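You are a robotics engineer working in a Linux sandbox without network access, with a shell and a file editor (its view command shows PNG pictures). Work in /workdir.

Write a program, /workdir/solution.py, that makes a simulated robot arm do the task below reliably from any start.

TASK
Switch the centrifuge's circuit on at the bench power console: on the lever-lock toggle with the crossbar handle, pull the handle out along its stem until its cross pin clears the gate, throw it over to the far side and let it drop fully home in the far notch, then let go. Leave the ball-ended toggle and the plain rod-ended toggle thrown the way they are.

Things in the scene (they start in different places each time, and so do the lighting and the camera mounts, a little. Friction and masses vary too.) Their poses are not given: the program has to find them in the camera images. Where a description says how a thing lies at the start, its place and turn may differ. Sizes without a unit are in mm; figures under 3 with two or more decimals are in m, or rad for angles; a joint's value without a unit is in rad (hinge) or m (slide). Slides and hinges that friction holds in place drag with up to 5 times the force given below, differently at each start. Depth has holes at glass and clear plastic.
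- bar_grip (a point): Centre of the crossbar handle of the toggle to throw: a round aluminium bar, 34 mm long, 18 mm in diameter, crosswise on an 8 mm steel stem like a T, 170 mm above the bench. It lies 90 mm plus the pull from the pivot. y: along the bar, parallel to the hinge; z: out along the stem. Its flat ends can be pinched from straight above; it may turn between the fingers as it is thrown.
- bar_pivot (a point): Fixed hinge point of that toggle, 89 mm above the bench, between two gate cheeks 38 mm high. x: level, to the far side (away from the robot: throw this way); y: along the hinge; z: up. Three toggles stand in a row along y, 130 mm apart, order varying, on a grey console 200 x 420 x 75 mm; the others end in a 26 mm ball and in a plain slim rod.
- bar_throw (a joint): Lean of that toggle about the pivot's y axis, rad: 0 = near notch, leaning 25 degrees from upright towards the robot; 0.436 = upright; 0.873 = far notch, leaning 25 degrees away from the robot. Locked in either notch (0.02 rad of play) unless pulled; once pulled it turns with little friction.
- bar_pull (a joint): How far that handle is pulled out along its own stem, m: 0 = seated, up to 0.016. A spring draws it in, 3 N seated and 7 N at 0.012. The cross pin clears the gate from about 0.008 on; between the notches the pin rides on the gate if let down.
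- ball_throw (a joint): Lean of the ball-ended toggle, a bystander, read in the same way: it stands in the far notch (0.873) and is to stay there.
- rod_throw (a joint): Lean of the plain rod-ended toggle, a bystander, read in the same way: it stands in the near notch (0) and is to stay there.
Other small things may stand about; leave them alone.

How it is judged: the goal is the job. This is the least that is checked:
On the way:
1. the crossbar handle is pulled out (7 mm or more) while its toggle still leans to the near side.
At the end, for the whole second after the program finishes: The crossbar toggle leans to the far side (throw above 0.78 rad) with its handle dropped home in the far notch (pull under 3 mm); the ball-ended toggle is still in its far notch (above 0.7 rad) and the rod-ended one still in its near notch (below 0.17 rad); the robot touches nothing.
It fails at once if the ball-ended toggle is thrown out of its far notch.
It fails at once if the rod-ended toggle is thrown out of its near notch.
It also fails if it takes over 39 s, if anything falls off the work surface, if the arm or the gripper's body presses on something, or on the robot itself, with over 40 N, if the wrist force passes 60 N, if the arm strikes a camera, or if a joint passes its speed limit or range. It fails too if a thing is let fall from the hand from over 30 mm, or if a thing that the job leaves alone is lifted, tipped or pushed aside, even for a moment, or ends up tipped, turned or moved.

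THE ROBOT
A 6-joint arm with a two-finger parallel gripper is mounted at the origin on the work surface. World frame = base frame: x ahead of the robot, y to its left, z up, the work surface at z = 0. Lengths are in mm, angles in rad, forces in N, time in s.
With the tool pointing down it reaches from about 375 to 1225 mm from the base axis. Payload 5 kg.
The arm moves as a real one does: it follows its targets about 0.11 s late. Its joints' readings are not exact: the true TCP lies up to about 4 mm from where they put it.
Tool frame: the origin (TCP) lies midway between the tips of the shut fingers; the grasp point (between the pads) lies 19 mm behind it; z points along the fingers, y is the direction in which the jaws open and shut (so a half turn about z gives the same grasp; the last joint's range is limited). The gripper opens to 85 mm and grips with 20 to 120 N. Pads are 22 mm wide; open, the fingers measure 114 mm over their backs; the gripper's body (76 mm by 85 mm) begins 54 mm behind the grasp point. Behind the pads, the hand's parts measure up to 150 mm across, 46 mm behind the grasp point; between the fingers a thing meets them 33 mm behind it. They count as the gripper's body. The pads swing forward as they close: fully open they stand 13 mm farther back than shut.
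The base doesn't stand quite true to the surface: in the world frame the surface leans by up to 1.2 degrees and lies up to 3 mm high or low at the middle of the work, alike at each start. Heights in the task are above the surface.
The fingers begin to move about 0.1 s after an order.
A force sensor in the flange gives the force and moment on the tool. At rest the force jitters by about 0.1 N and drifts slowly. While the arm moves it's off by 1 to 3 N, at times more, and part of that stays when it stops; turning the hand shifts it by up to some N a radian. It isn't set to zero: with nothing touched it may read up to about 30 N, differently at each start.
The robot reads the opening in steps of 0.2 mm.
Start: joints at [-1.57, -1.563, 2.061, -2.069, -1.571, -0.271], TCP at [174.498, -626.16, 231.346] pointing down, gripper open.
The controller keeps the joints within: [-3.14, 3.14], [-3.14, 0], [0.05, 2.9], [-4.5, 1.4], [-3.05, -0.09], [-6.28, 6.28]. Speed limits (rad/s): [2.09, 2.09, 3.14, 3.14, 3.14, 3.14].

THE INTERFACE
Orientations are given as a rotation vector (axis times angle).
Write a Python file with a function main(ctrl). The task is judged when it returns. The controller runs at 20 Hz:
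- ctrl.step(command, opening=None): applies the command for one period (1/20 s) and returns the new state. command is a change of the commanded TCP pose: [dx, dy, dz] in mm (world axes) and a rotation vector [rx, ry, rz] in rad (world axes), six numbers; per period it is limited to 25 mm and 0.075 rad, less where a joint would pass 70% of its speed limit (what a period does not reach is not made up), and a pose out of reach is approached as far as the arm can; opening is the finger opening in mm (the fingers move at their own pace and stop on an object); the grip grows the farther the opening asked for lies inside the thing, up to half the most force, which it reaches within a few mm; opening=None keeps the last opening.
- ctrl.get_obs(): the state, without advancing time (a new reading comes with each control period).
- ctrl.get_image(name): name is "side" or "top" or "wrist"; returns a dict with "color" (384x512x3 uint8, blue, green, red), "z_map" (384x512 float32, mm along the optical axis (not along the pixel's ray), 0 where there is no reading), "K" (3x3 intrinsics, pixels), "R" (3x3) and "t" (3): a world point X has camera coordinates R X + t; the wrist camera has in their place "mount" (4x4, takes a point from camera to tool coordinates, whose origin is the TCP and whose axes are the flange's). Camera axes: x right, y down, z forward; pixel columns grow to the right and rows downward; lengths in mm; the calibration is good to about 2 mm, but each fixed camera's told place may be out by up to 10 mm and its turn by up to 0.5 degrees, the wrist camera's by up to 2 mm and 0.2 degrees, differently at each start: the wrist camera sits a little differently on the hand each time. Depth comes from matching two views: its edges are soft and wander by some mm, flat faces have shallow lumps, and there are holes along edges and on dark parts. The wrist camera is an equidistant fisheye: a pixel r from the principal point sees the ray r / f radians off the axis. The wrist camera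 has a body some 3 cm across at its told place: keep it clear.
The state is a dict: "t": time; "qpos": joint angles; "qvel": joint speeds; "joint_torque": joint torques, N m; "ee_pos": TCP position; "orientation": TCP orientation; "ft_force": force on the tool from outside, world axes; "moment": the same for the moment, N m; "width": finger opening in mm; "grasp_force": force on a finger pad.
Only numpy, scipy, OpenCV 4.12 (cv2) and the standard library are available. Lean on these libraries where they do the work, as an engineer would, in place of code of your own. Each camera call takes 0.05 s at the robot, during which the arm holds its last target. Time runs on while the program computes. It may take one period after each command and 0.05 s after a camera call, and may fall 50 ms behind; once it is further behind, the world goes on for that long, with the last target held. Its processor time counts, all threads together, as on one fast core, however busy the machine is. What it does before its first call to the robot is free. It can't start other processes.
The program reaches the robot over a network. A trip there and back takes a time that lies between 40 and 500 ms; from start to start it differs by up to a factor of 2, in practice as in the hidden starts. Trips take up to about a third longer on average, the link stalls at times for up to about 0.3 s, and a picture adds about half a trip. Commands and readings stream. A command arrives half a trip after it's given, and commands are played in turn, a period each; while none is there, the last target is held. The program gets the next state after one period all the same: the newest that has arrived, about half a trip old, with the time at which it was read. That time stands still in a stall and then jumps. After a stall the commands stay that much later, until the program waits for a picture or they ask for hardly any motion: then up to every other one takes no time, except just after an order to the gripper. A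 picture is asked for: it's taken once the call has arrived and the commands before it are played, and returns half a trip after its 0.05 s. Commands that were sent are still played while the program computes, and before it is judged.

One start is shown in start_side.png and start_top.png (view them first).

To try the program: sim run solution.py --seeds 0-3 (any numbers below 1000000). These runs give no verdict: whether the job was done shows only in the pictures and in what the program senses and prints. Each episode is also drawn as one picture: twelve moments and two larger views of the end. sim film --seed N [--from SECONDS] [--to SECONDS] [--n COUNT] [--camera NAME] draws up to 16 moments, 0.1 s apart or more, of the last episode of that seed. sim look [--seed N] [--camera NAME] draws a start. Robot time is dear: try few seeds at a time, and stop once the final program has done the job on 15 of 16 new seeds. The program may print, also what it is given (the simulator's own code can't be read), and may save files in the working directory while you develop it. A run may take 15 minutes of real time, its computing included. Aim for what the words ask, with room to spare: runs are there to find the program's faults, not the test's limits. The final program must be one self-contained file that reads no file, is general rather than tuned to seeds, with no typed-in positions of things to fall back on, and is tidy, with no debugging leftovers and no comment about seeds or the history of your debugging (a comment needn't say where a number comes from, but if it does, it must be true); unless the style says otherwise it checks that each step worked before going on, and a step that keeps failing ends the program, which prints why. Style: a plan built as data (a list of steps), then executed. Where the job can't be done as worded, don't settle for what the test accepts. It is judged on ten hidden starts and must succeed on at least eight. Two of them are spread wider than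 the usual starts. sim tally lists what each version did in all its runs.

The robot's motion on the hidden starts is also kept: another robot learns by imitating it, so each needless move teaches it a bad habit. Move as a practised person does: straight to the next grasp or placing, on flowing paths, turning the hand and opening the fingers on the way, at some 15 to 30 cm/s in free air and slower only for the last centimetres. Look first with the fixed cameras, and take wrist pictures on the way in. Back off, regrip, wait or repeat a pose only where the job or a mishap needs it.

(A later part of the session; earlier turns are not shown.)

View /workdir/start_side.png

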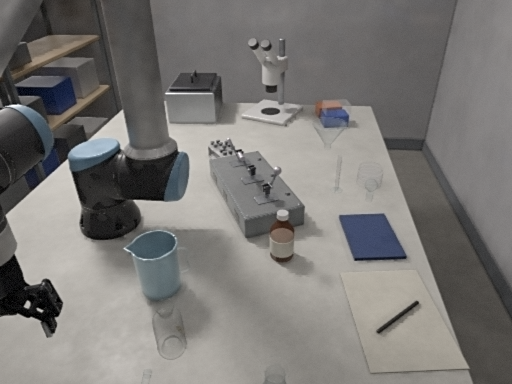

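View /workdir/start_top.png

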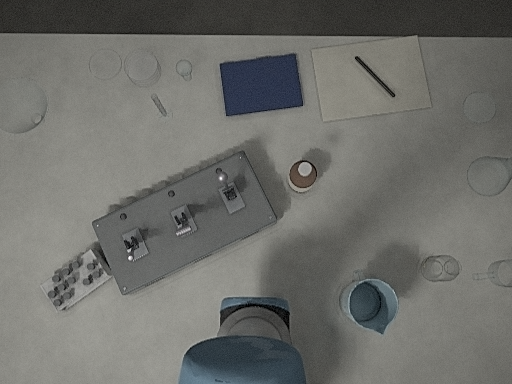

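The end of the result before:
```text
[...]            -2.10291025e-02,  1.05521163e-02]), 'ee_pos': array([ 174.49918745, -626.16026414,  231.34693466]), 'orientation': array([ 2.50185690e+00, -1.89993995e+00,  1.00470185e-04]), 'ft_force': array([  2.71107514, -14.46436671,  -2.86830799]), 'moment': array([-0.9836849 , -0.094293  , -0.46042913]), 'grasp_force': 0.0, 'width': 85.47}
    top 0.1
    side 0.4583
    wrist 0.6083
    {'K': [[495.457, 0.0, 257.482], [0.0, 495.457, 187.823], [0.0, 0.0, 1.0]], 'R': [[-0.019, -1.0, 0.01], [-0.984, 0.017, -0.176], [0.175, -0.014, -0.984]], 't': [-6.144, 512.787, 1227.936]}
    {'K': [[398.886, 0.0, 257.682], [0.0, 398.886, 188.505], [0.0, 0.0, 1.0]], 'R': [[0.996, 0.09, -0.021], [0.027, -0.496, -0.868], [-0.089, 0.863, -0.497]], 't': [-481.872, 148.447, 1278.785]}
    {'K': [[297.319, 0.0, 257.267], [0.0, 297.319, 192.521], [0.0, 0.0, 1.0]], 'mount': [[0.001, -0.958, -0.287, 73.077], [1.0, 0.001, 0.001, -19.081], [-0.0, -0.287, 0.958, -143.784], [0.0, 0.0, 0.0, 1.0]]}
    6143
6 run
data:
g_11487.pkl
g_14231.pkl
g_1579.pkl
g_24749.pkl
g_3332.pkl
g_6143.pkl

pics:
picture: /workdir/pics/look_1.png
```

```bash
cd /workdir; cd data; mv g_11487.pkl s0.pkl; mv g_14231.pkl s1.pkl; mv g_24749.pkl s2.pkl; mv g_3332.pkl s3.pkl; mv g_1579.pkl s4.pkl; mv g_6143.pkl s5.pkl; cd ..
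cat > v.py <<'E'
import pickle,cv2,numpy as np
def cloud(im):
    z=im['z_map'];K=im['K'];v,u=np.mgrid[:384,:512]
    P=np.stack([(u-K[0,2])/K[0,0]*z,(v-K[1,2])/K[1,1]*z,z],-1)
    return (P-im['t'])@im['R']
if __name__=='__main__':
  rows=[]
  for s in range(6):
    d=pickle.load(open(f'data/s{s}.pkl','rb'))
    P=cloud(d['top']);h=cv2.applyColorMap(np.clip((P[...,2]+20)/220*255,0,255).astype('u1'),cv2.COLORMAP_TURBO);h[d['top']['z_map']==0]=0
    rows.append(np.hstack([d['top']['color'],h,d['side']['color']]))
  cv2.imwrite('pics/a.png',np.vstack(rows[:3]));cv2.imwrite('pics/b.png',np.vstack(rows[3:]))
E
python3 v.py
```

View /workdir/pics/a.png

View /workdir/pics/b.png

View /workdir/pics/look_1.png

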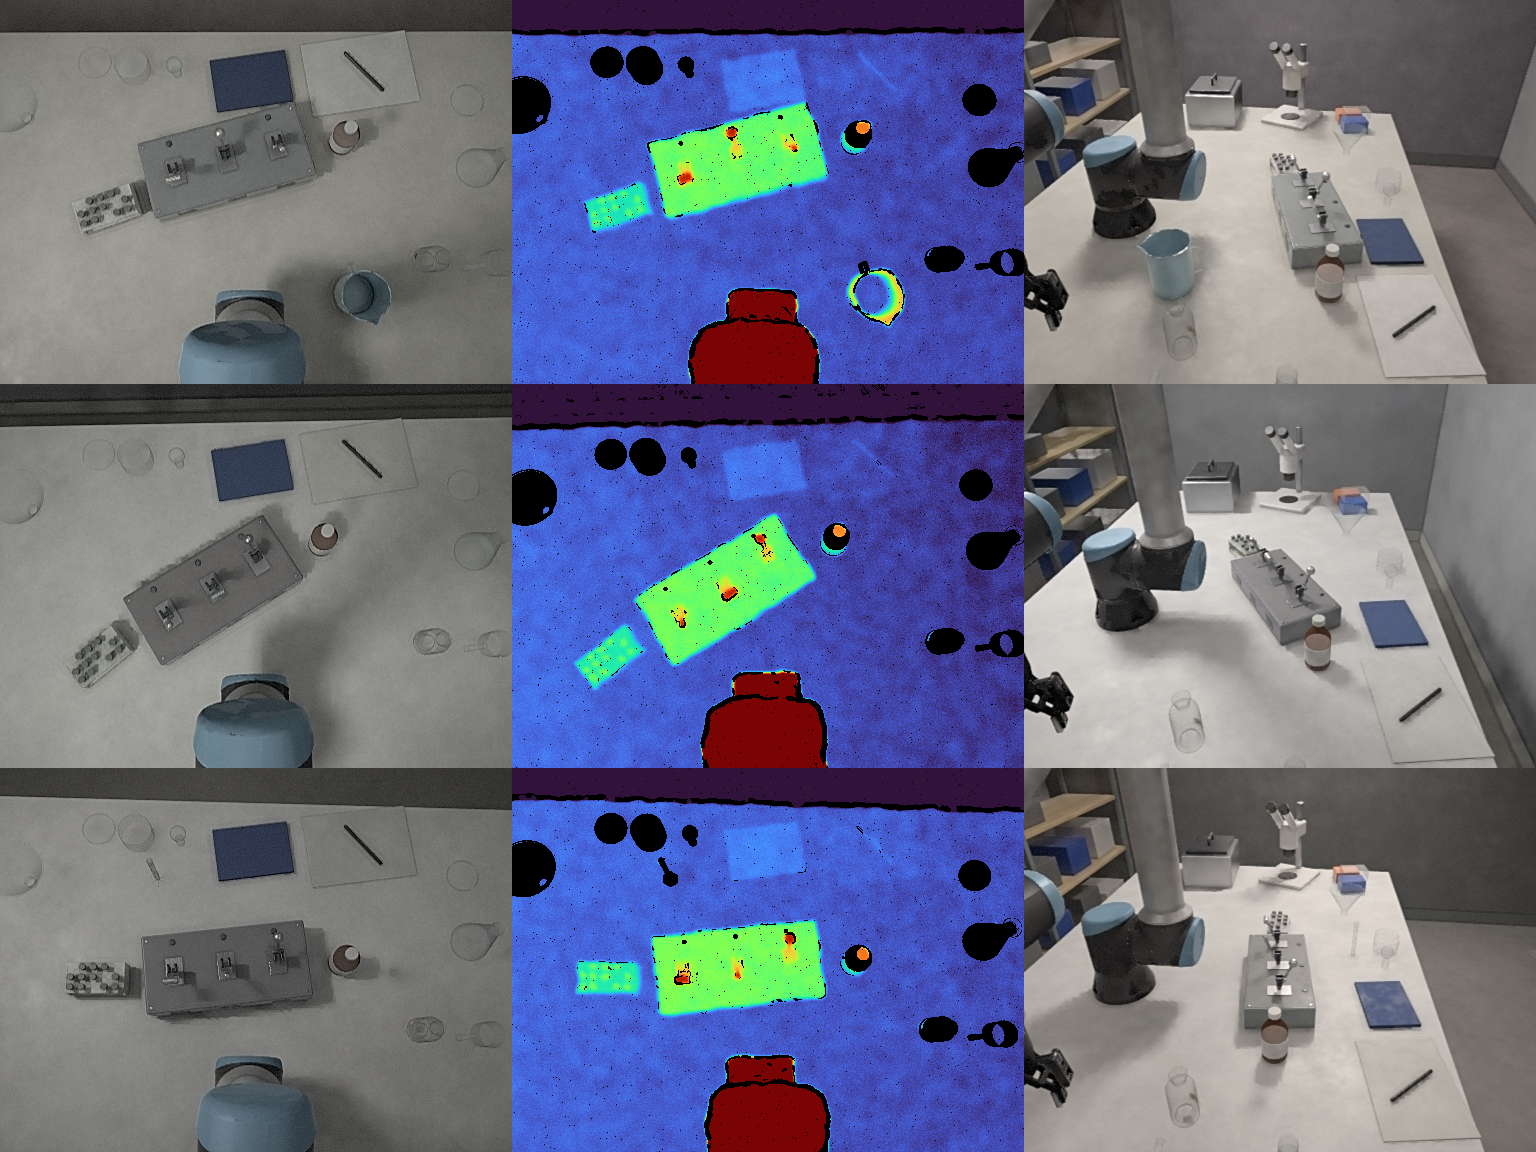

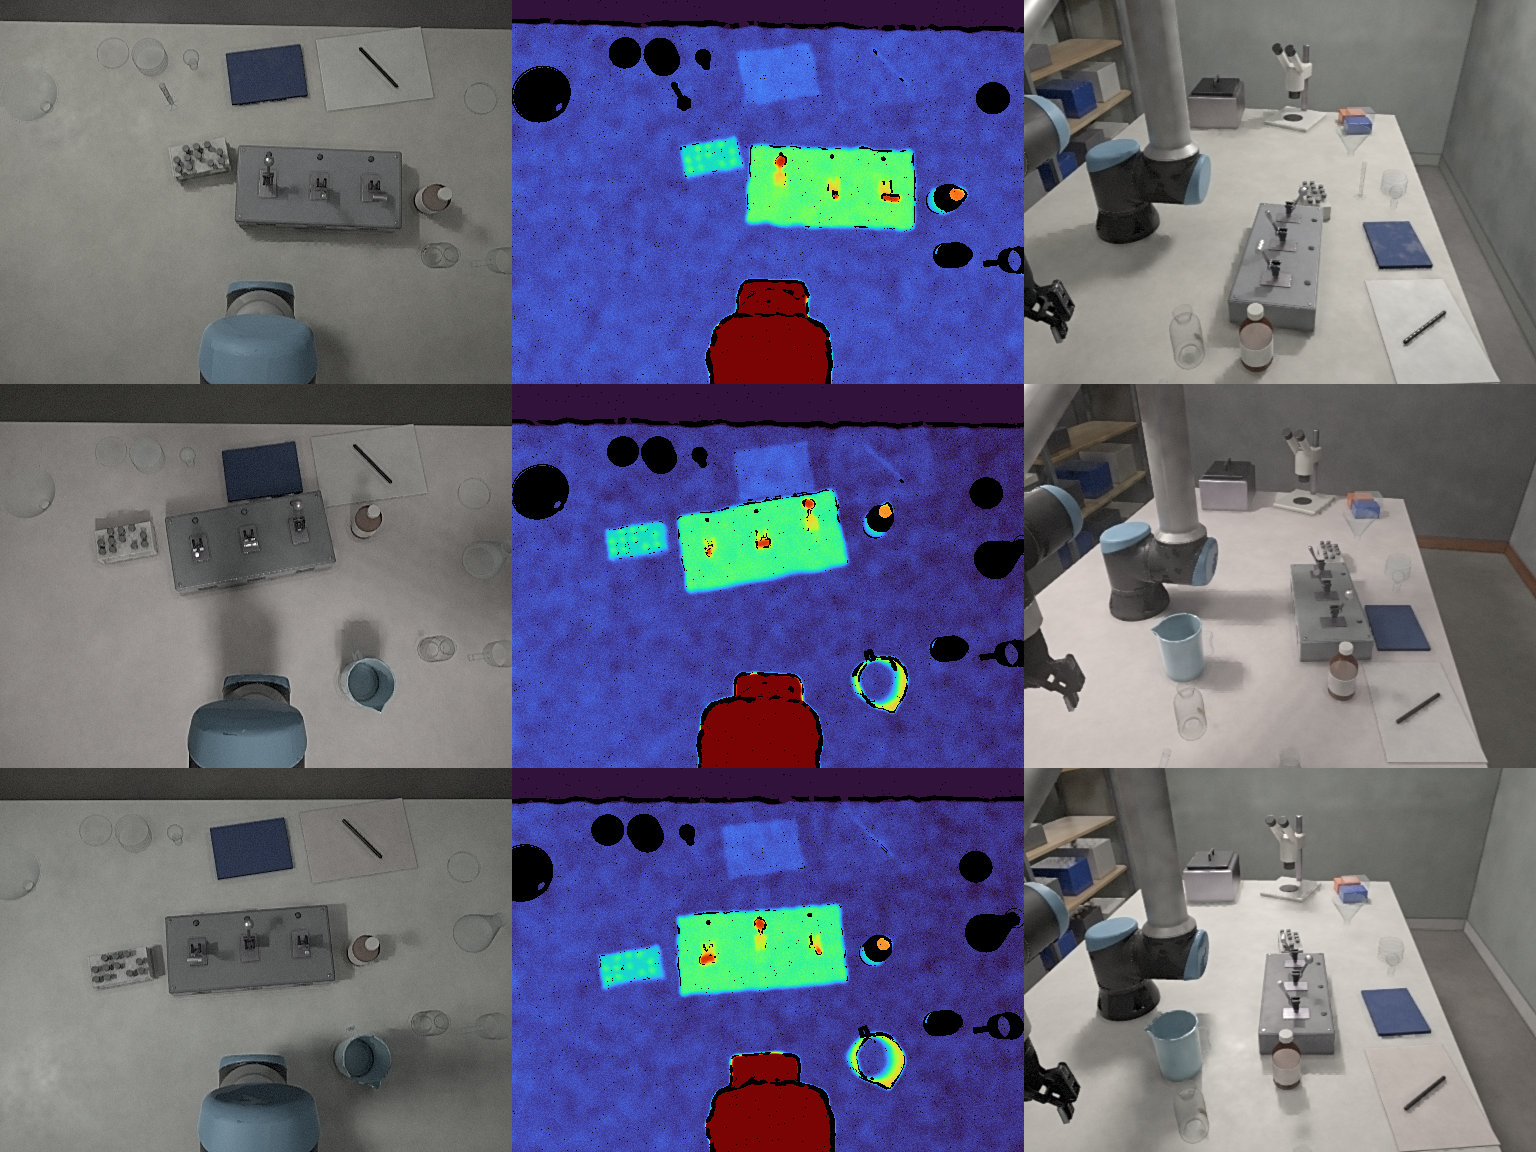

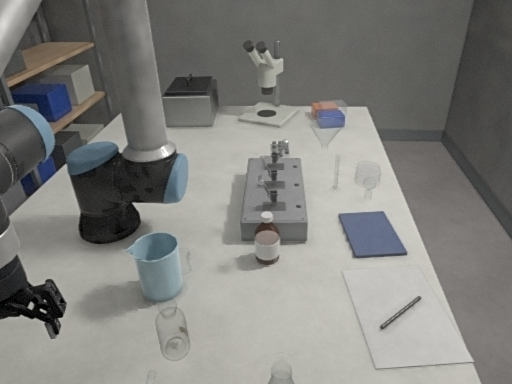

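```bash
cd /workdir; cat > v2.py <<'E'
import pickle,cv2,numpy as np
from v import cloud
np.set_printoptions(precision=3,suppress=True)
def plane(p,tols):
    A=np.c_[p[:,:2],np.ones(len(p))];c=np.array([0,0,np.median(p[:,2])])
    for t in tols:
        k=abs(A@c-p[:,2])<t;c=np.linalg.lstsq(A[k],p[k,2],rcond=None)[0]
    return c
rows=[]
for s in range(6):
    d=pickle.load(open(f'data/s{s}.pkl','rb'));im=d['top']
    P=cloud(im);ok=im['z_map']>0
    c=plane(P[ok&(abs(P[...,2])<50)][::10],(25,10,5))
    h=P[...,2]-P[...,:2]@c[:2]-c[2]
    m=(ok&(abs(h-75)<10)).astype('u1')
    m=cv2.morphologyEx(m,cv2.MORPH_CLOSE,np.ones((3,3)));m=cv2.morphologyEx(m,cv2.MORPH_OPEN,np.ones((5,5)))
    n,l,st,_=cv2.connectedComponentsWithStats(m);i=1+st[1:,4].argmax()
    q=P[(l==i)&ok&(abs(h-75)<10)];r=cv2.minAreaRect(q[:,:2].astype('f4'))
    a=np.radians(r[2])+(np.pi/2 if r[1][0]>r[1][1] else 0);ex=np.array([np.cos(a),np.sin(a)]);ex*=np.sign(ex@r[0]);ey=np.array([-ex[1],ex[0]])
    print(s,c,np.round(r[0]),np.round(r[1]),np.degrees(np.arctan2(ex[1],ex[0])),np.median(h[l==i]), 'cam',-im['R'].T@im['t'])
    L=np.dstack([(P[...,:2]-r[0])@ex,(P[...,:2]-r[0])@ey,h])
    row=[]
    for y in(-130,0,130):
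        k=ok&(abs(L[...,1]-y)<45)&(abs(L[...,0])<90)&(h>150)
        print('   ',y,k.sum(),L[k].mean(0),L[k].std(0),L[k][:,2].max() if k.any() else 0)
        X=np.r_[r[0]+y*ey,130];u=im['K']@(im['R']@X+im['t']);u=(u[:2]/u[2]).astype(int)
        H=cv2.applyColorMap(np.clip((h-60)/130*255,0,255).astype('u1'),cv2.COLORMAP_TURBO);H[~ok]=0
        for I in(im['color'],H):row.append(cv2.resize(I[u[1]-25:u[1]+25,u[0]-25:u[0]+25],None,fx=4,fy=4,interpolation=0))
    rows.append(np.hstack(row))
    S=cloud(d['side']);k=(d['side']['z_map']>0)&(S[...,0]>300)&(S[...,0]<1000)&(S[...,1]<500)&(S[...,1]>-800);print('side maxh',np.percentile(S[k][:,2],[99,99.9,100]))
cv2.imwrite('pics/a.png',np.vstack(rows))
w=d['wrist'];cv2.imwrite('pics/b.png',np.hstack([w['color'],cv2.applyColorMap(np.clip(w['z_map']/2,0,255).astype('u1'),cv2.COLORMAP_TURBO)]))
E
python3 v2.py
```

View /workdir/pics/a.png

View /workdir/pics/b.png

```text
0 [-0.002  0.008  1.147] [599.  61.] [201. 420.] 15.280725479125975 75.29021632413071 cam [ 299.669  -20.644 1290.375]
    -130 17 [ -34.35  -132.291  162.882] [2.904 3.267 6.634] 172.85174769220757
    0 63 [ 38.642  -0.49  171.758] [5.451 5.606 8.482] 184.61989553061676
    130 98 [-36.349 130.355 168.378] [5.705 8.148 9.216] 183.5723660206507
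side maxh [109.744 163.159 178.854]
1 [-0.003  0.014  0.253] [476. 116.] [202. 417.] 30.831741333007812 75.14339140858787 cam [ 277.239   -8.672 1308.361]
    -130 57 [  38.051 -130.466  171.25 ] [5.681 5.081 9.753] 187.59614701485617
    0 87 [-34.967  -1.925 168.855] [4.757 8.728 8.639] 182.83255750858646
    130 16 [-35.075 126.541 165.27 ] [3.811 2.257 6.478] 175.0158268749526
side maxh [ 86.547 149.604 172.269]
2 [0.004 0.007 0.682] [498.  63.] [200. 420.] 7.597941875457764 75.54414666394192 cam [ 292.187    6.31  1318.213]
    -130 61 [  34.242 -128.666  171.457] [5.386 5.031 8.256] 184.14498783466394
    0 19 [-35.997   2.111 163.197] [3.872 2.312 7.788] 178.45854343274937
    130 62 [-32.427 130.375 172.682] [4.216 7.301 6.993] 182.67372515595332
side maxh [100.848 167.453 181.498]
3 [-0.002  0.001 -1.104] [ 506. -148.] [422. 202.] -0.6338424682617118 75.64254281631372 cam [ 304.752  -10.239 1318.162]
    -130 65 [ -40.117 -129.699  169.363] [ 3.161 10.773  7.521] 181.07154001767267
    0 11 [-38.439  -1.367 166.171] [1.979 2.992 6.756] 173.77407691200784
    130 72 [ 39.509 130.965 171.44 ] [6.188 5.242 8.944] 185.76284772335026
side maxh [112.706 164.736 172.683]
4 [-0.004  0.006 -5.133] [605.  27.] [203. 417.] 10.204174041748045 74.55492539422264 cam [ 279.117  -22.366 1309.915]
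    -130 55 [  40.803 -126.675  172.688] [5.17  5.564 8.275] 184.06290954165775
    0 67 [-35.916  -1.815 168.588] [4.806 7.327 8.1  ] 180.08048535694368
    130 14 [-33.887 129.744 163.298] [3.189 2.339 7.535] 175.76529563643436
side maxh [110.333 163.462 178.626]
5 [-0.001  0.006 -6.405] [530.   7.] [199. 418.] 3.1693055629730225 75.16982225290211 cam [ 289.257    1.924 1298.9  ]
    -130 16 [ -32.86  -134.406  163.527] [3.169 2.665 6.71 ] 173.56808537683534
    0 65 [ 39.209  -0.606 170.588] [6.089 4.98  8.192] 184.27783045923843
    130 93 [-34.602 127.666 168.962] [5.702 8.153 9.359] 184.31961606934564
side maxh [114.8   174.487 188.399]
```

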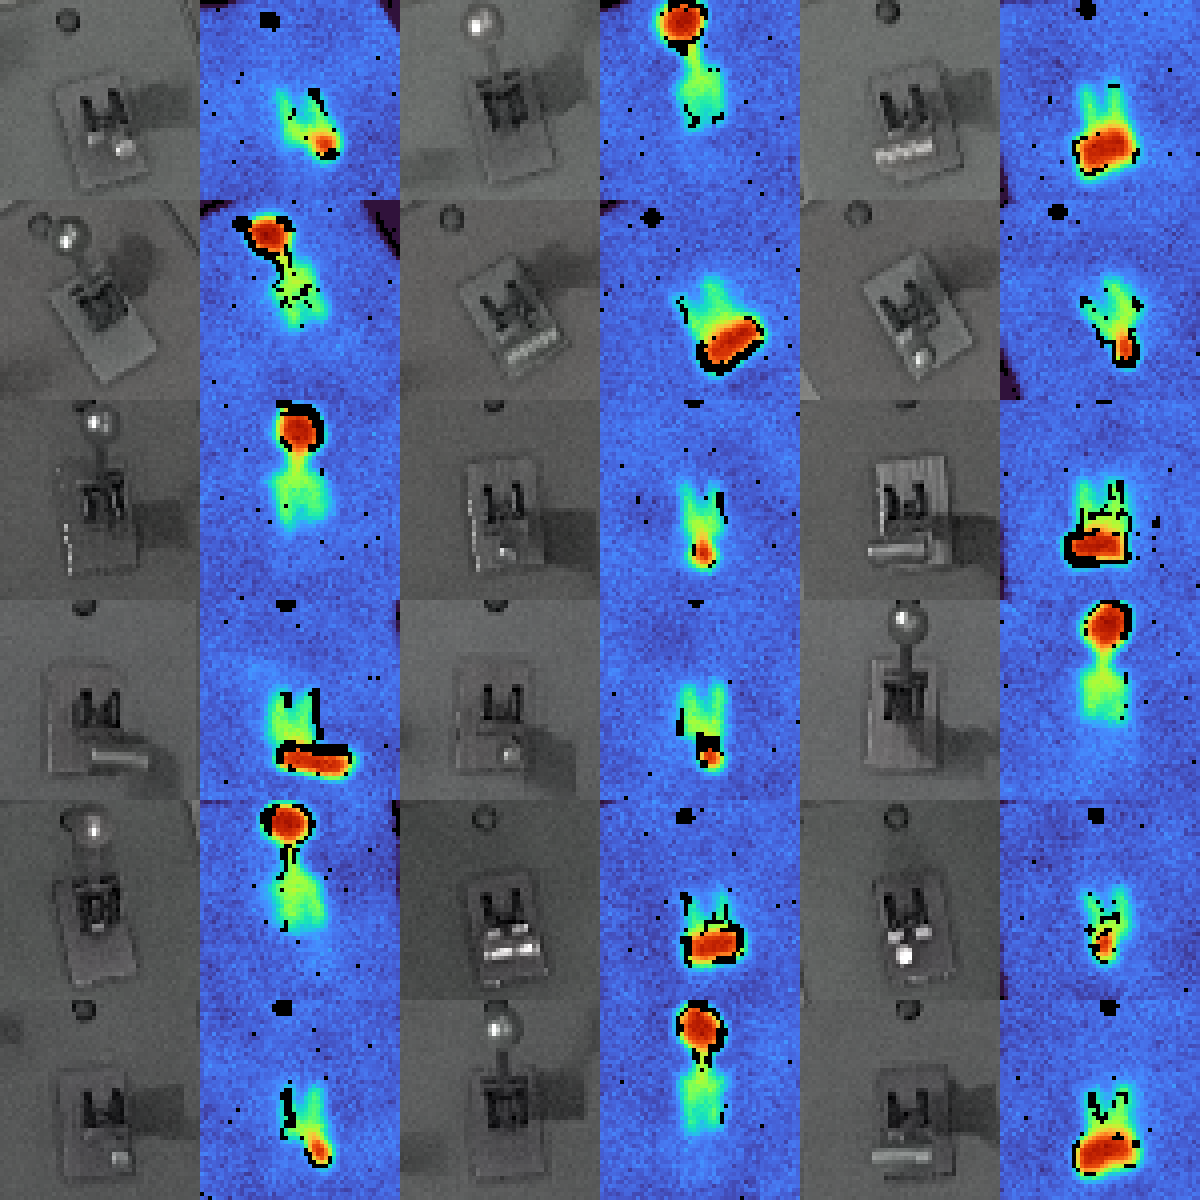

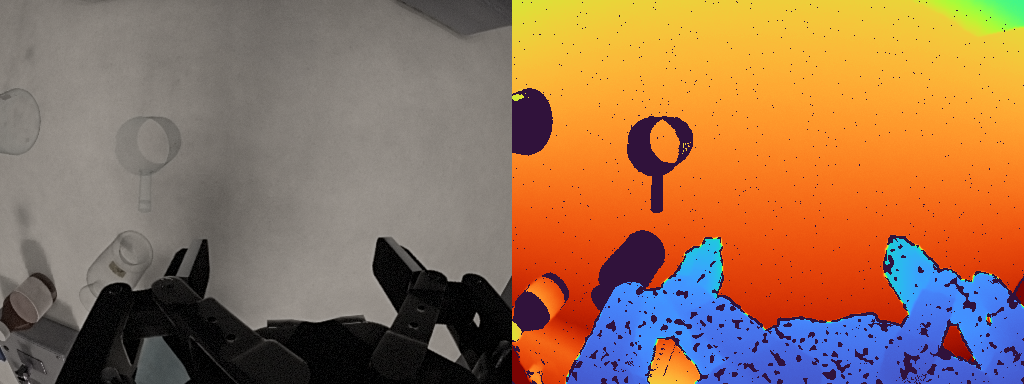

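```bash
cd /workdir; cat > probe.py <<'E'
import pickle,cv2,numpy as np
from scipy.spatial.transform import Rotation as Rot
def cloud(im):
    z=im['z_map'];K=im['K'];v,u=np.mgrid[:384,:512]
    P=np.stack([(u-K[0,2])/K[0,0]*z,(v-K[1,2])/K[1,1]*z,z],-1)
    return (P-im['t'])@im['R']
def plane(p,tols):
    A=np.c_[p[:,:2],np.ones(len(p))];c=np.array([0,0,np.median(p[:,2])])
    for t in tols:
        k=abs(A@c-p[:,2])<t;c=np.linalg.lstsq(A[k],p[k,2],rcond=None)[0]
    return c
def main(ctrl):
    im=ctrl.get_image('top');o=ctrl.get_obs()
    P=cloud(im);ok=im['z_map']>0
    c=plane(P[ok&(abs(P[...,2])<50)][::10],(25,10,5))
    h=P[...,2]-P[...,:2]@c[:2]-c[2]
    m=(ok&(abs(h-75)<10)).astype('u1')
    m=cv2.morphologyEx(m,cv2.MORPH_CLOSE,np.ones((3,3)));m=cv2.morphologyEx(m,cv2.MORPH_OPEN,np.ones((5,5)))
    n,l,st,_=cv2.connectedComponentsWithStats(m);i=1+st[1:,4].argmax()
    q=P[(l==i)&ok&(abs(h-75)<10)];r=cv2.minAreaRect(q[:,:2].astype('f4'))
    a=np.radians(r[2])+(np.pi/2 if r[1][0]>r[1][1] else 0);ex=np.array([np.cos(a),np.sin(a)]);ex*=np.sign(ex@r[0]);ey=np.array([-ex[1],ex[0]])
    L=np.dstack([(P[...,:2]-r[0])@ex,(P[...,:2]-r[0])@ey,h])
    y=max((-130,0,130),key=lambda y:(ok&(abs(L[...,1]-y)<45)&(abs(L[...,0]+38)<25)&(h>150)).sum())
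    g=r[0]+y*ey-38*ex;g=np.r_[g,170+g@c[:2]+c[2]]
    p0=o['ee_pos'];R0=Rot.from_rotvec(o['orientation']);p1=g+[0,0,60]
    R1=Rot.from_matrix(np.array([[*ex,0],[*-ey,0],[0,0,-1]]).T);dr=(R1*R0.inv()).as_rotvec()
    pol=lambda p:np.array([np.hypot(*p[:2]),np.arctan2(p[1],p[0]),p[2]])
    N=80;last=p0;ls=0;log=[]
    for k in range(1,N+1):
        s=k/N;s=s*s*(3-2*s);rr,aa,z=pol(p0)*(1-s)+pol(p1)*s
        p=np.array([rr*np.cos(aa),rr*np.sin(aa),z+90*(1-(2*s-1)**4)])
        log.append((p,ctrl.step(np.r_[p-last,dr*(s-ls)],60)));last=p;ls=s
    ims=[]
    for k in range(3):
        w=ctrl.get_image('wrist');o=ctrl.get_obs();ims.append((w,o));print(o['t'],o['ee_pos']-p1,o['width'])
    pickle.dump(dict(top=im,ims=ims,log=log,g=g,ex=ex),open('data/p_%d.pkl'%int(abs(im['t'][0]*1000)),'wb'))
E
sim run probe.py --seeds 0-2
cat > v3.py <<'E'
import pickle,cv2,glob,numpy as np
from scipy.spatial.transform import Rotation as Rot
np.set_printoptions(precision=2,suppress=True)
def wcloud(im,o):
    K=im['K'];v,u=np.mgrid[:384,:512];x=(u-K[0,2])/K[0,0];y=(v-K[1,2])/K[1,1];r=np.hypot(x,y);s=np.tan(r)/r;z=im['z_map']
    P=np.dstack([x*s*z,y*s*z,z])@im['mount'][:3,:3].T+im['mount'][:3,3]
    return P@Rot.from_rotvec(o['orientation']).as_matrix().T+o['ee_pos']
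rows=[]
for f in sorted(glob.glob('data/p_*')):
    d=pickle.load(open(f,'rb'));ex=d['ex'];B=np.array([[*ex,0],[-ex[1],ex[0],0],[0,0,1]])
    for p,o in d['log'][-4:]:print(o['t'],o['ee_pos']-p,o['ft_force']-d['log'][0][1]['ft_force'])
    for w,o in d['ims']:
        L=(wcloud(w,o)-d['g'])@B.T;ok=w['z_map']>0
        k=ok&(abs(L[...,0])<30)&(abs(L[...,1])<35)&(abs(L[...,2]-8)<12)
        print(k.sum(),L[k].mean(0),np.percentile(L[k],[2,98],axis=0).ravel())
    H=cv2.applyColorMap(np.clip((L[...,2]+25)/40*255,0,255).astype('u1'),cv2.COLORMAP_TURBO);H[~ok]=0
    v,u=np.argwhere(k).mean(0).astype(int)
    rows.append(np.hstack([w['color']]+[cv2.resize(I[v-58:v+38,u-48:u+48],None,fx=4,fy=4,interpolation=0) for I in (w['color'],H)]))
cv2.imwrite('pics/a.png',np.vstack(rows))
E
python3 v3.py
```

View /workdir/pics/a.png

```text
seed 0: ran (5.85 s)
  peaks (forces smoothed over 0.04 s; joint_speed as a share of its limit): {'wrist_N': 0.83, 'joint_speed': 0.28}
  printed:
    4.2833 [ 0.1624388  -0.59947191  0.42227769] 59.94
    4.4 [-0.01840962 -0.04132114  0.00736148] 59.94
    4.5333 [-0.00082171  0.0032767  -0.00420654] 59.94
seed 1: ran (5.84 s)
  peaks (forces smoothed over 0.04 s; joint_speed as a share of its limit): {'wrist_N': 2.27, 'joint_speed': 0.25}
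  printed:
    4.2583 [ 0.18553211 -0.52207337  0.5237783 ] 59.94
    4.3917 [-0.01742597 -0.01909668  0.01177549] 59.94
    4.5167 [-0.0025136   0.00321028 -0.0012108 ] 59.94
seed 2: ran (6.0 s)
  peaks (forces smoothed over 0.04 s; joint_speed as a share of its limit): {'wrist_N': 0.79, 'joint_speed': 0.29}
  printed:
    4.375 [ 0.23562031 -0.50569247  0.42585657] 59.94
    4.5167 [-0.01238165 -0.01916577  0.00244805] 59.94
    4.6667 [0.00215055 0.0042375  0.0009282 ] 59.94
seed 0 drawn, picture: /workdir/pics/film_9_0.png
seed 1 drawn, picture: /workdir/pics/film_9_1.png
seed 2 drawn, picture: /workdir/pics/film_9_2.png
3 run
3.95 [  6.99 -16.3   12.78] [-6.85 -3.75 -0.53]
4.0 [  5.77 -13.33  10.71] [-7.62 -3.3  -0.38]
4.05 [  4.49 -10.3    8.43] [-6.7  -3.97 -0.3 ]
4.1083 [ 2.92 -6.71  5.56] [-6.31 -4.46  0.12]
1055 [-5.4   1.27  9.87] [-17.48 -14.85  -2.5    0.65  17.05  13.55]
1099 [-5.26 -0.17 10.92] [-17.48 -16.63  -1.58   1.1   15.43  14.91]
1110 [-5.05  0.06 10.89] [-15.91 -16.1   -2.66   0.96  15.61  14.84]
3.95 [  5.68 -11.17  11.51] [-1.01  5.99 -1.69]
3.9917 [ 5.   -9.62 10.22] [-0.92  6.38 -0.26]
4.0417 [ 3.85 -7.38  8.  ] [ 0.18  7.13 -0.38]
4.1 [ 2.44 -4.73  5.18] [-0.1   6.59 -0.64]
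1019 [  1.49 -14.09   9.43] [ -8.28 -30.2   -1.59   7.66   1.06  12.82]
1009 [  1.43 -14.71  10.46] [ -8.05 -30.94  -1.19   7.59   0.24  14.06]
1101 [  1.25 -14.92  10.42] [ -8.32 -31.52  -1.74   7.75   0.25  14.29]
4.0667 [  7.57 -11.56  10.85] [ 0.81  1.48 -0.45]
4.1167 [ 6.21 -9.33  9.05] [-1.14  1.13  0.66]
4.1667 [ 4.72 -7.08  6.97] [-2.26  2.12  0.22]
4.2167 [ 3.18 -4.79  4.76] [-0.4   2.06 -0.11]
915 [-6.43 -0.4   6.22] [-14.95 -16.05  -1.17  -0.61  14.67   9.28]
980 [-5.85 -1.5   7.12] [-16.67 -17.49  -1.3    0.17  13.41  10.5 ]
951 [-5.76 -1.19  7.31] [-14.4  -17.18  -1.21  -0.01  13.91  10.52]
```

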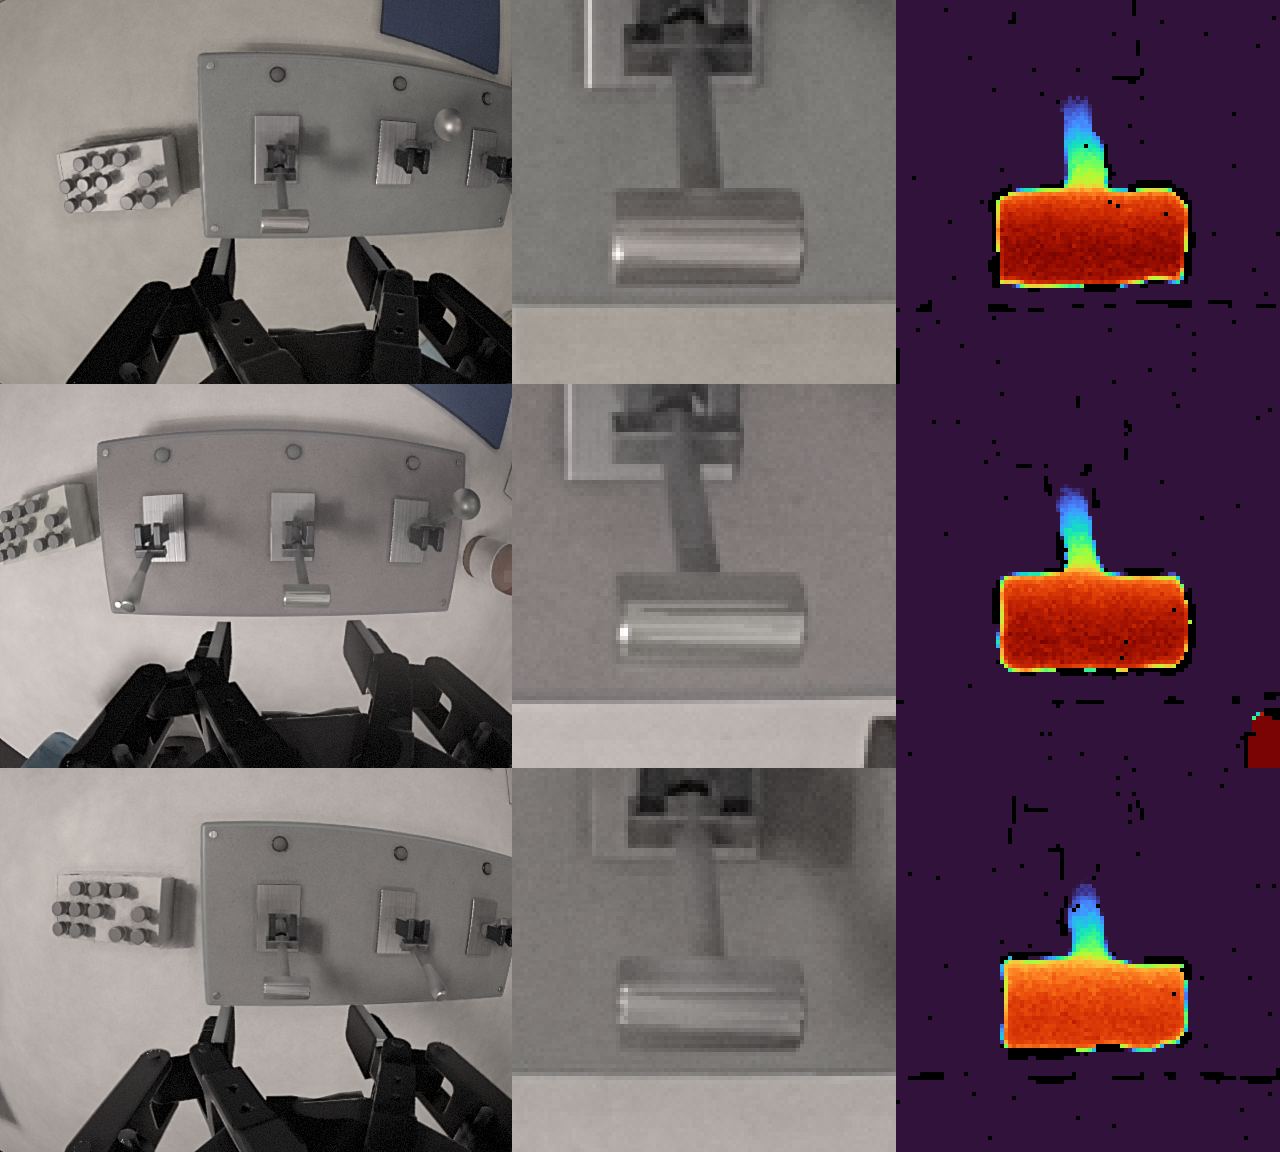

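```bash
cd /workdir; cat > solution.py <<'E'
"""Throw the console's crossbar lever-lock toggle from its near notch to its far notch.

The top camera finds the console and tells its toggles apart, and a wrist picture on the way
down fixes the crossbar. The hand pinches the bar's flat ends from above and keeps its own
orientation while it pulls, throws and seats the handle. PLAN lists the steps; main runs them.
Units: mm, rad, N, s.
"""
from dataclasses import dataclass, field
from typing import Callable

import cv2
import numpy as np
from scipy.interpolate import BPoly
from scipy.optimize import least_squares
from scipy.spatial.transform import Rotation
from scipy.stats import theilslopes

# The console and its toggles.
CONSOLE_SIZE = np.array([200.0, 420.0])
CONSOLE_HEIGHT = 75.0
PIVOT_HEIGHT = 89.0
TOGGLE_PITCH = 130.0
STEM_LENGTH = 90.0
BAR_LENGTH = 34.0
BAR_RADIUS = 9.0
NEAR, UPRIGHT, FAR = 0.0, 0.436, 0.873
GATE_PULL = 8.0

# The robot.
PERIOD = 0.05
PAD_OFFSET = 20.0        # from the TCP back to the middle of the pads, with the bar in hand
MAX_TURN_RATE = 1.2

# How the job is done.
WORK_PULL = 12.5         # between clearing the gate and the end of the stem's travel
OPEN_WIDTH = 60.0
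PINCH_WIDTH = 30.0
HOVER = 60.0             # height of the TCP over the bar for wrist pictures
TRANSIT_RISE = 130.0     # lift of the transit curve's control points over the hover point
ACCELERATION = 700.0
CONTACT_SPEED = 50.0
FORCE_LIMIT = 25.0
ATTEMPTS = 3

UP = np.array([0.0, 0.0, 1.0])


class StepFailed(Exception):
    """A step did not have the effect it should have had."""


def require(condition, complaint):
    if not condition:
        raise StepFailed(complaint)


# ------------------------------------------------------------------------------ geometry

@dataclass
class Frame:
    """A frame on the console: x to the far side, y along the hinges, z up."""
    origin: np.ndarray
    axes: np.ndarray     # as columns

    def to_local(self, points):
        return (points - self.origin) @ self.axes

    def to_world(self, points):
        return np.asarray(points) @ self.axes.T + self.origin

    def shifted(self, offset):
        return Frame(self.to_world(offset), self.axes)


def unit(vector):
    return vector / np.linalg.norm(vector)


def stem_direction(throw):
    return np.array([np.sin(throw - UPRIGHT), 0.0, np.cos(throw - UPRIGHT)])


def bar_position(throw, pull=0.0):
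    """Centre of the crossbar in its pivot's frame."""
    return (STEM_LENGTH + pull) * stem_direction(throw)


def bar_joints(position):
    """Throw and pull of a crossbar centred at this position in its pivot's frame."""
    x, _, z = position
    return UPRIGHT + np.arctan2(x, z), np.hypot(x, z) - STEM_LENGTH


def transit_curve(start, goal):
    """A path that rises, swings round the base over the clutter and comes down on the goal."""
    first, last = (np.array([np.hypot(p[0], p[1]), np.arctan2(p[1], p[0]), p[2]])
                   for p in (start, goal))
    over_first, over_last = (np.r_[p[:2], goal[2] + TRANSIT_RISE] for p in (first, last))
    controls = np.array([first, over_first, over_last, last])
    radius, bearing, z = BPoly(controls[:, None], [0, 1])(np.linspace(0, 1, 300)).T
    return np.c_[radius * np.cos(bearing), radius * np.sin(bearing), z]


def line(start, goal):
    return np.linspace(start, goal, 60)


def time_path(path, speed, least_time=0.0):
    """Sample a path once a period, from rest to rest; returns the points and the shares done.

    speed is one limit for the whole path or one for each of its points.
    """
    lengths = np.maximum(np.linalg.norm(np.diff(path, axis=0), axis=1), 1e-6)
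    along = np.r_[0.0, np.cumsum(lengths)]
    limit = np.full(len(path), speed, float)
    limit[[0, -1]] = 0.0
    pace = np.sqrt((limit ** 2 + 2 * ACCELERATION * abs(along - along[:, None])).min(axis=1))
    times = np.r_[0.0, np.cumsum(2 * lengths / (pace[:-1] + pace[1:]))]
    periods = int(np.ceil(max(times[-1], least_time) / PERIOD))
    strides = np.diff(np.interp(np.linspace(0, times[-1], periods + 1), times, along))
    done = np.cumsum(np.convolve(strides, [0.25, 0.5, 0.25]))
    return np.column_stack([np.interp(done, along, axis) for axis in path.T]), done / along[-1]


# ---------------------------------------------------------------------------- perception

def camera_points(image, fisheye):
    """Every pixel's point in camera coordinates; NaN where there is no depth."""
    depth = np.where(image["z_map"] > 0, image["z_map"], np.nan)
    K = image["K"]
    rows, columns = np.indices(depth.shape)
    x, y = (columns - K[0, 2]) / K[0, 0], (rows - K[1, 2]) / K[1, 1]
    spread = depth
    if fisheye:
        angle = np.maximum(np.hypot(x, y), 1e-9)
        spread = depth * np.tan(angle) / angle
    return np.dstack([x * spread, y * spread, depth])


def fixed_cloud(image):
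    return (camera_points(image, fisheye=False) - image["t"]) @ image["R"]


def wrist_cloud(image, state):
    hand = Rotation.from_rotvec(state["orientation"]).as_matrix()
    camera = hand @ image["mount"][:3]
    return camera_points(image, fisheye=True) @ camera[:, :3].T + camera[:, 3] + state["ee_pos"]


def fit_level(points):
    """(a, b, c) of the plane z = a x + b y + c on which most of the points lie."""
    require(len(points) > 500, "too few depth readings on the bench or the console")
    points = points[::len(points) // 3000 + 1]
    design = np.c_[points[:, :2], np.ones(len(points))]
    plane = np.array([0.0, 0.0, np.median(points[:, 2])])
    for band in (25.0, 10.0, 5.0, 3.0):
        close = abs(design @ plane - points[:, 2]) < band
        plane = np.linalg.lstsq(design[close], points[close, 2], rcond=None)[0]
    return plane


def height_over(plane, cloud):
    return cloud @ np.r_[-plane[:2], 1.0] - plane[2]


def patches(cloud, mask):
    """The points of each large connected part of a mask, the largest first."""
    solid = cv2.morphologyEx(mask.astype(np.uint8), cv2.MORPH_CLOSE, np.ones((3, 3)))
    solid = cv2.morphologyEx(solid, cv2.MORPH_OPEN, np.ones((7, 7)))
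    count, labels, stats, _ = cv2.connectedComponentsWithStats(solid)
    large = [i for i in range(1, count) if stats[i, cv2.CC_STAT_AREA] > 3000]
    require(large, "no face as large as the console's top is in view")
    return sorted((cloud[mask & (labels == i)] for i in large), key=len, reverse=True)


def fit_console(top, far):
    """Frame in the middle of the console's top face, with x on the side of far, and its size."""
    plane = fit_level(top)
    normal = unit(np.r_[-plane[:2], 1.0])
    centre, size, degrees = cv2.minAreaRect(top[:, :2].astype(np.float32))
    yaw = np.radians(degrees + 90 * (size[0] > size[1]))
    if np.cos(yaw) * far[0] + np.sin(yaw) * far[1] < 0:
        yaw += np.pi

    def frame_at(heading):
        y = unit(np.cross(normal, [np.cos(heading), np.sin(heading), 0.0]))
        origin = np.r_[centre, plane @ np.r_[centre, 1.0]]
        return Frame(origin, np.column_stack([np.cross(y, normal), y, normal]))

    # The bounding box rests on a few points only; lines along the long edges give a better yaw.
    x, y, _ = frame_at(yaw).to_local(top).T
    stations = np.arange(y.min() + 20, y.max() - 20, 10.0)
    slices = [(station, x[abs(y - station) < 5]) for station in stations]
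    edges = np.array([(station, cut.min(), cut.max()) for station, cut in slices if len(cut)])
    require(len(edges) > 5, "the console's edges are not in view")
    slope = np.mean([theilslopes(edges[:, side], edges[:, 0]).slope for side in (1, 2)])
    return frame_at(yaw - np.arctan(slope)), np.sort(size)


def find_crossbar_pivot(cloud):
    """Rough frame of the crossbar toggle's pivot, from a fixed camera's points."""
    bench = fit_level(cloud[abs(cloud[..., 2]) < 50])
    height = height_over(bench, cloud)
    fits = [fit_console(top, far=top.mean(axis=0))
            for top in patches(cloud, abs(height - CONSOLE_HEIGHT) < 10)]
    console, size = min(fits, key=lambda fit: abs(fit[1] - CONSOLE_SIZE).max())
    require(abs(size - CONSOLE_SIZE).max() < 40, f"the likeliest console measures {size.round()}")

    # The ball leans the other way, and the crossbar shows far more of itself than the rod.
    pivots = [console.shifted([0.0, slot * TOGGLE_PITCH, PIVOT_HEIGHT - CONSOLE_HEIGHT])
              for slot in (-1, 0, 1)]
    raised = cloud[height > PIVOT_HEIGHT]
    counts = [int((abs(p.to_local(raised) - bar_position(NEAR)) < [30, 45, 22]).all(axis=1).sum())
              for p in pivots]
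    runner_up, best = sorted(counts)[1:]
    require(best >= max(20, 1.4 * runner_up), f"no handle stands out as the crossbar: {counts}")
    return pivots[counts.index(best)]


def refine_axes(cloud, pivot):
    """The pivot's frame with its axes measured again on the console's top, from close by."""
    cloud = cloud[::2, ::2]
    offset = pivot.to_local(cloud) - (CONSOLE_HEIGHT - PIVOT_HEIGHT) * UP
    plane = fit_level(cloud[(abs(offset) < [80, 200, 25]).all(axis=-1)])
    top = patches(cloud, abs(height_over(plane, cloud)) < 4)[0]
    console, size = fit_console(top, far=pivot.axes[:, 0])
    agrees = console.axes[:, 0] @ pivot.axes[:, 0] > np.cos(0.1)
    require(agrees and abs(size[0] - CONSOLE_SIZE[0]) < 30, "the cameras disagree on the console")
    return Frame(pivot.origin, console.axes)


def find_bar(cloud, pivot):
    """Centre of the crossbar in the pivot's frame, from the wrist camera's points."""
    points = pivot.to_local(cloud)
    points = points[(abs(points - STEM_LENGTH * UP) < [80, 55, 35]).all(axis=-1)]
    require(len(points) > 200, "the wrist camera sees no handle")
    points = points[points[:, 2] > np.percentile(points[:, 2], 90) - BAR_RADIUS]
    middle = np.median(points, axis=0)
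    points = points[(abs(points - middle) < [14, 25, 12]).all(axis=1)]
    require(len(points) > 150, "the wrist camera sees too little of the crossbar")
    left, right = np.percentile(points[:, 1], [5, 95])
    length = (right - left) / 0.9
    require(abs(length - BAR_LENGTH) < 7, f"the handle is {length:.0f} mm long: not the crossbar")

    section = points[:, [0, 2]]
    x, z = least_squares(lambda axis: np.linalg.norm(section - axis, axis=1) - BAR_RADIUS,
                         middle[[0, 2]] - [0.0, BAR_RADIUS], loss="cauchy").x
    return np.array([x, (left + right) / 2, z])


# ----------------------------------------------------------------------------------- arm

class Arm:
    """Keeps the commanded pose and streams paths to the controller."""

    def __init__(self, ctrl):
        self.ctrl = ctrl
        self.state = ctrl.get_obs()
        self.position = np.array(self.state["ee_pos"])
        self.rotation = Rotation.from_rotvec(self.state["orientation"])
        self.force_zero = self.state["ft_force"]

    @property
    def force(self):
        return self.state["ft_force"] - self.force_zero

    def zero_force(self):
        self.force_zero = self.state["ft_force"]

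    def command(self, position, rotation, opening=None):
        turn = (rotation * self.rotation.inv()).as_rotvec()
        self.state = self.ctrl.step(np.r_[position - self.position, turn], opening)
        self.position, self.rotation = position, rotation

    def hold_until(self, condition, timeout, opening=None):
        """Hold the pose until the state meets the condition; tells whether it did."""
        for _ in range(round(timeout / PERIOD)):
            if condition(self.state):
                return True
            self.command(self.position, self.rotation, opening)
        return False

    def follow(self, path, speed, rotation=None, opening=None, force_limit=FORCE_LIMIT):
        """Move along a path, turning on the way; if the force passes the limit, ease off and fail."""
        first = self.rotation
        turn = np.zeros(3) if rotation is None else (rotation * first.inv()).as_rotvec()
        for point, share in zip(*time_path(path, speed, 2 * np.linalg.norm(turn) / MAX_TURN_RATE)):
            unloaded = self.state["ee_pos"]
            self.command(point, Rotation.from_rotvec(share * turn) * first, opening)
            load = np.linalg.norm(self.force)
            if load > force_limit:
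                self.follow(line(self.position, unloaded), np.max(speed), force_limit=np.inf)
                raise StepFailed(f"the hand met {load:.0f} N")

    def arrived(self, tolerance):
        return self.hold_until(
            lambda state: np.linalg.norm(state["ee_pos"] - self.position) < tolerance, 1.5)

    def look(self):
        """World points of a new wrist picture."""
        image = self.ctrl.get_image("wrist")
        self.state = self.ctrl.get_obs()
        require(self.arrived(3.0), "the arm is not where it was sent for the picture")
        return wrist_cloud(image, self.state)


# --------------------------------------------------------------------------------- steps

@dataclass
class Job:
    """What the steps share."""
    arm: Arm
    pivot: Frame = None          # of the crossbar toggle
    pivot_fixed: bool = False    # by the wrist camera
    bar: np.ndarray = None       # where the bar was last seen, in the pivot's frame

    def hand_rotation(self):
        """Fingers down, jaws along the bar, wrist camera on the far side."""
        return Rotation.from_matrix(self.pivot.axes * [1, -1, -1])

    def tcp_holding(self, bar):
        return self.pivot.to_world(np.asarray(bar) - PAD_OFFSET * UP)

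    def bar_held_at(self, tcp):
        return self.pivot.to_local(tcp) + PAD_OFFSET * UP


def survey(job, camera):
    job.pivot = find_crossbar_pivot(fixed_cloud(job.arm.ctrl.get_image(camera)))


def swing_over(job, speed, opening):
    goal = job.pivot.to_world(bar_position(NEAR) + HOVER * UP)
    job.arm.follow(transit_curve(job.arm.position, goal), speed, job.hand_rotation(), opening)


def sight_bar(job):
    """Find the bar; the first sight of it, seated in the near notch, also fixes the pivot."""
    cloud = job.arm.look()
    job.arm.zero_force()
    if job.pivot_fixed:
        job.bar = find_bar(cloud, job.pivot)
    else:
        pivot = refine_axes(cloud, job.pivot)
        job.bar = bar_position(NEAR)
        job.pivot = pivot.shifted(find_bar(cloud, pivot) - job.bar)
        job.pivot_fixed = True


def straddle(job, speed):
    """Come down with the pads on either side of the bar, lined up before they reach it."""
    start, goal = job.arm.position, job.tcp_holding(job.bar)
    above = [job.tcp_holding(job.bar + share * HOVER * UP) for share in (1.0, 0.7, 0.4)]
    path = BPoly(np.array([start, *above, goal])[:, None], [0, 1])(np.linspace(0, 1, 80))
    closing_in = np.linalg.norm(path - goal, axis=1) < 10
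    job.arm.follow(path, np.where(closing_in, CONTACT_SPEED, speed), job.hand_rotation())


def pinch(job, opening):
    job.arm.hold_until(lambda state: state["grasp_force"] > 20, 2.0, opening)


def slide_handle(job, pull, speed):
    throw, _ = bar_joints(job.bar_held_at(job.arm.position))
    job.arm.follow(line(job.arm.position, job.tcp_holding(bar_position(throw, pull))), speed)


def throw_handle(job, throw, speed):
    start, pull = bar_joints(job.bar_held_at(job.arm.position))
    angles = np.linspace(start, throw, 80)
    path = job.tcp_holding([bar_position(angle, pull) for angle in angles])
    by_a_notch = np.minimum(angles - NEAR, FAR - angles) < 0.08
    job.arm.follow(path, np.where(by_a_notch, CONTACT_SPEED, speed))


def let_go(job, opening):
    job.arm.hold_until(is_open, 2.0, opening)


def rise(job, speed):
    goal = job.pivot.to_local(job.arm.position)
    goal[2] = bar_position(FAR)[2] + HOVER
    job.arm.zero_force()
    job.arm.follow(line(job.arm.position, job.pivot.to_world(goal)), speed)


# -------------------------------------------------------------------------------- checks

def is_open(state):
    return state["width"] > BAR_LENGTH + 8


def check_straddling(job):
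    require(job.arm.arrived(8.0), "the hand did not get down to the bar")


def check_held(job):
    width, force = job.arm.state["width"], job.arm.state["grasp_force"]
    require(abs(width - BAR_LENGTH) < 3 and force > 10,
            f"the bar is not in hand: opening {width:.1f} mm, grip {force:.0f} N")


def check_pulled(job):
    def clear(state):
        return bar_joints(job.bar_held_at(state["ee_pos"]))[1] > GATE_PULL + 1

    require(job.arm.hold_until(clear, 1.5), "the handle did not come out far enough")
    check_held(job)


def check_thrown(job):
    require(job.arm.arrived(4.0), "the handle did not reach the far side")
    check_held(job)


def check_lowered(job):
    require(job.arm.arrived(3.0), "the handle did not go down into the notch")


def check_released(job):
    require(is_open(job.arm.state), "the fingers did not open")


def check_home(job):
    throw, pull = bar_joints(job.bar)
    print(f"crossbar seen at throw {throw:.3f} rad, pull {pull:.1f} mm")
    require(throw > FAR - 0.06 and pull < 3, "the handle is not home in the far notch")


# ---------------------------------------------------------------------------------- plan

@dataclass
class Step:
    """An action, the check that it worked, and the names of the steps that mend a failure.

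    Looks and moves also check themselves. After the mending steps the plan goes on from the
    last of them; a step without any is not tried again.
    """
    name: str
    action: Callable
    settings: dict = field(default_factory=dict)
    check: Callable = None
    mend: tuple = ()


REGRIP = ("let go", "rise", "sight the bar")

PLAN = [
    Step("survey", survey, {"camera": "top"}, mend=("survey",)),
    Step("swing over", swing_over, {"speed": 290.0, "opening": OPEN_WIDTH}),
    Step("sight the bar", sight_bar, mend=("sight the bar",)),
    Step("straddle", straddle, {"speed": 180.0}, check_straddling, REGRIP),
    Step("pinch", pinch, {"opening": PINCH_WIDTH}, check_held, REGRIP),
    Step("pull out", slide_handle, {"pull": WORK_PULL, "speed": CONTACT_SPEED}, check_pulled, REGRIP),
    Step("throw over", throw_handle, {"throw": FAR, "speed": 130.0}, check_thrown, REGRIP),
    Step("let down", slide_handle, {"pull": 0.5, "speed": CONTACT_SPEED}, check_lowered, REGRIP),
    Step("let go", let_go, {"opening": OPEN_WIDTH}, check_released, ("let go",)),
    Step("rise", rise, {"speed": 200.0}),
    Step("inspect", sight_bar, check=check_home, mend=("sight the bar",)),
]


def execute(plan, job):
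    """Run the plan's steps in turn, mending failures; tells whether it came to the end."""
    index = {step.name: i for i, step in enumerate(plan)}
    failures = dict.fromkeys(index, 0)
    pending = list(plan)
    while pending:
        step = pending.pop(0)
        try:
            step.action(job, **step.settings)
            if step.check:
                step.check(job)
        except StepFailed as why:
            print(f"step '{step.name}' failed: {why}")
            failures[step.name] += 1
            if not step.mend or failures[step.name] == ATTEMPTS:
                return False
            *first, resume = (index[name] for name in step.mend)
            pending = [plan[i] for i in first] + plan[resume:]
    return True


def main(ctrl):
    done = execute(PLAN, Job(Arm(ctrl)))
    print("the circuit is switched on" if done else "giving up")
E
cat > off.py <<'E'
import pickle,glob,time,numpy as np,solution as S
np.set_printoptions(precision=2,suppress=True)
yaw=lambda f:np.degrees([np.arctan2(f.axes[1,0],f.axes[0,0]),*f.axes[:2,2]])
for s in range(6):
    d=pickle.load(open(f'data/s{s}.pkl','rb'));t=time.process_time();p=S.find_crossbar_pivot(S.fixed_cloud(d['top']));print(s,p.origin,yaw(p),round(time.process_time()-t,3))
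    try:p=S.find_crossbar_pivot(S.fixed_cloud(d['side']));print('  side',p.origin,yaw(p))
    except Exception as e:print('  side',e)
for f in sorted(glob.glob('data/p_*')):
    d=pickle.load(open(f,'rb'));p=S.find_crossbar_pivot(S.fixed_cloud(d['top']));print(yaw(p))
    for w,o in d['ims']:
        t=time.process_time();c=S.wrist_cloud(w,o);q=S.refine_axes(c,p);b=S.find_bar(c,q);t=time.process_time()-t
        q=q.shifted(b-S.bar_position(0));L=q.to_local(c);k=(abs(L-[0,0,-14])<[130,60,4]).all(-1)
        print('  ',yaw(q),q.origin,'top z',np.median(L[k][:,2]).round(2),'edges',np.percentile(L[k][:,0],[.3,99.7]),round(t,3))
E
OMP_NUM_THREADS=1 OPENBLAS_NUM_THREADS=1 python3 off.py
```

```text
0 [564.91 186.84  90.99] [14.97 -0.36 -0.68] 0.026
  side [621.47 -66.59  87.06] [15.77  0.38 -0.91]
1 [475.68 115.8   89.7 ] [30.57 -0.16 -0.81] 0.017
  side [485.44  98.89  82.73] [35.04  0.63 -0.46]
2 [480.81 191.26  93.97] [ 7.65 -0.53 -0.59] 0.02
  side no handle stands out as the crossbar: [0, 13, 8]
3 [ 504.13 -278.2    87.4 ] [-0.69  0.18 -0.01] 0.018
  side [ 503.25 -271.61   80.26] [-1.67 -0.14  0.14]
4 [604.71  27.19  81.28] [10.74  0.16 -0.22] 0.019
  side [603.53  21.44  89.42] [10.96  0.05 -0.78]
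5 [522.54 136.94  83.42] [ 3.27  0.09 -0.44] 0.018
  side no handle stands out as the crossbar: [19, 0, 22]
[14.97 -0.36 -0.68]
   [15.33 -0.02 -0.3 ] [556.17 186.39  93.67] top z -12.51 edges [-95.35  96.35] 0.033
   [15.03 -0.04 -0.3 ] [556.99 185.    94.91] top z -12.59 edges [-96.04  96.97] 0.033
   [15.13 -0.01 -0.32] [556.91 185.14  94.91] top z -12.47 edges [-96.11  96.99] 0.032
[30.57 -0.16 -0.81]
   [30.92  0.   -0.17] [481.91 103.65  91.8 ] top z -13.21 edges [-95.61  96.9 ] 0.028
   [30.91 -0.01 -0.16] [482.35 102.85  92.81] top z -13.13 edges [-95.82  97.  ] 0.027
   [30.91 -0.03 -0.17] [482.54 102.54  93.07] top z -13.27 edges [-95.48  96.9 ] 0.029
[ 7.65 -0.53 -0.59]
   [ 7.38 -0.12 -0.05] [472.07 190.04  91.67] top z -13.69 edges [-96.65  95.98] 0.027
   [ 7.32 -0.1  -0.08] [472.88 188.74  92.9 ] top z -13.65 edges [-96.95  96.42] 0.03
   [ 7.5  -0.12 -0.05] [472.7  189.1   92.92] top z -13.64 edges [-96.82  96.48] 0.026
```

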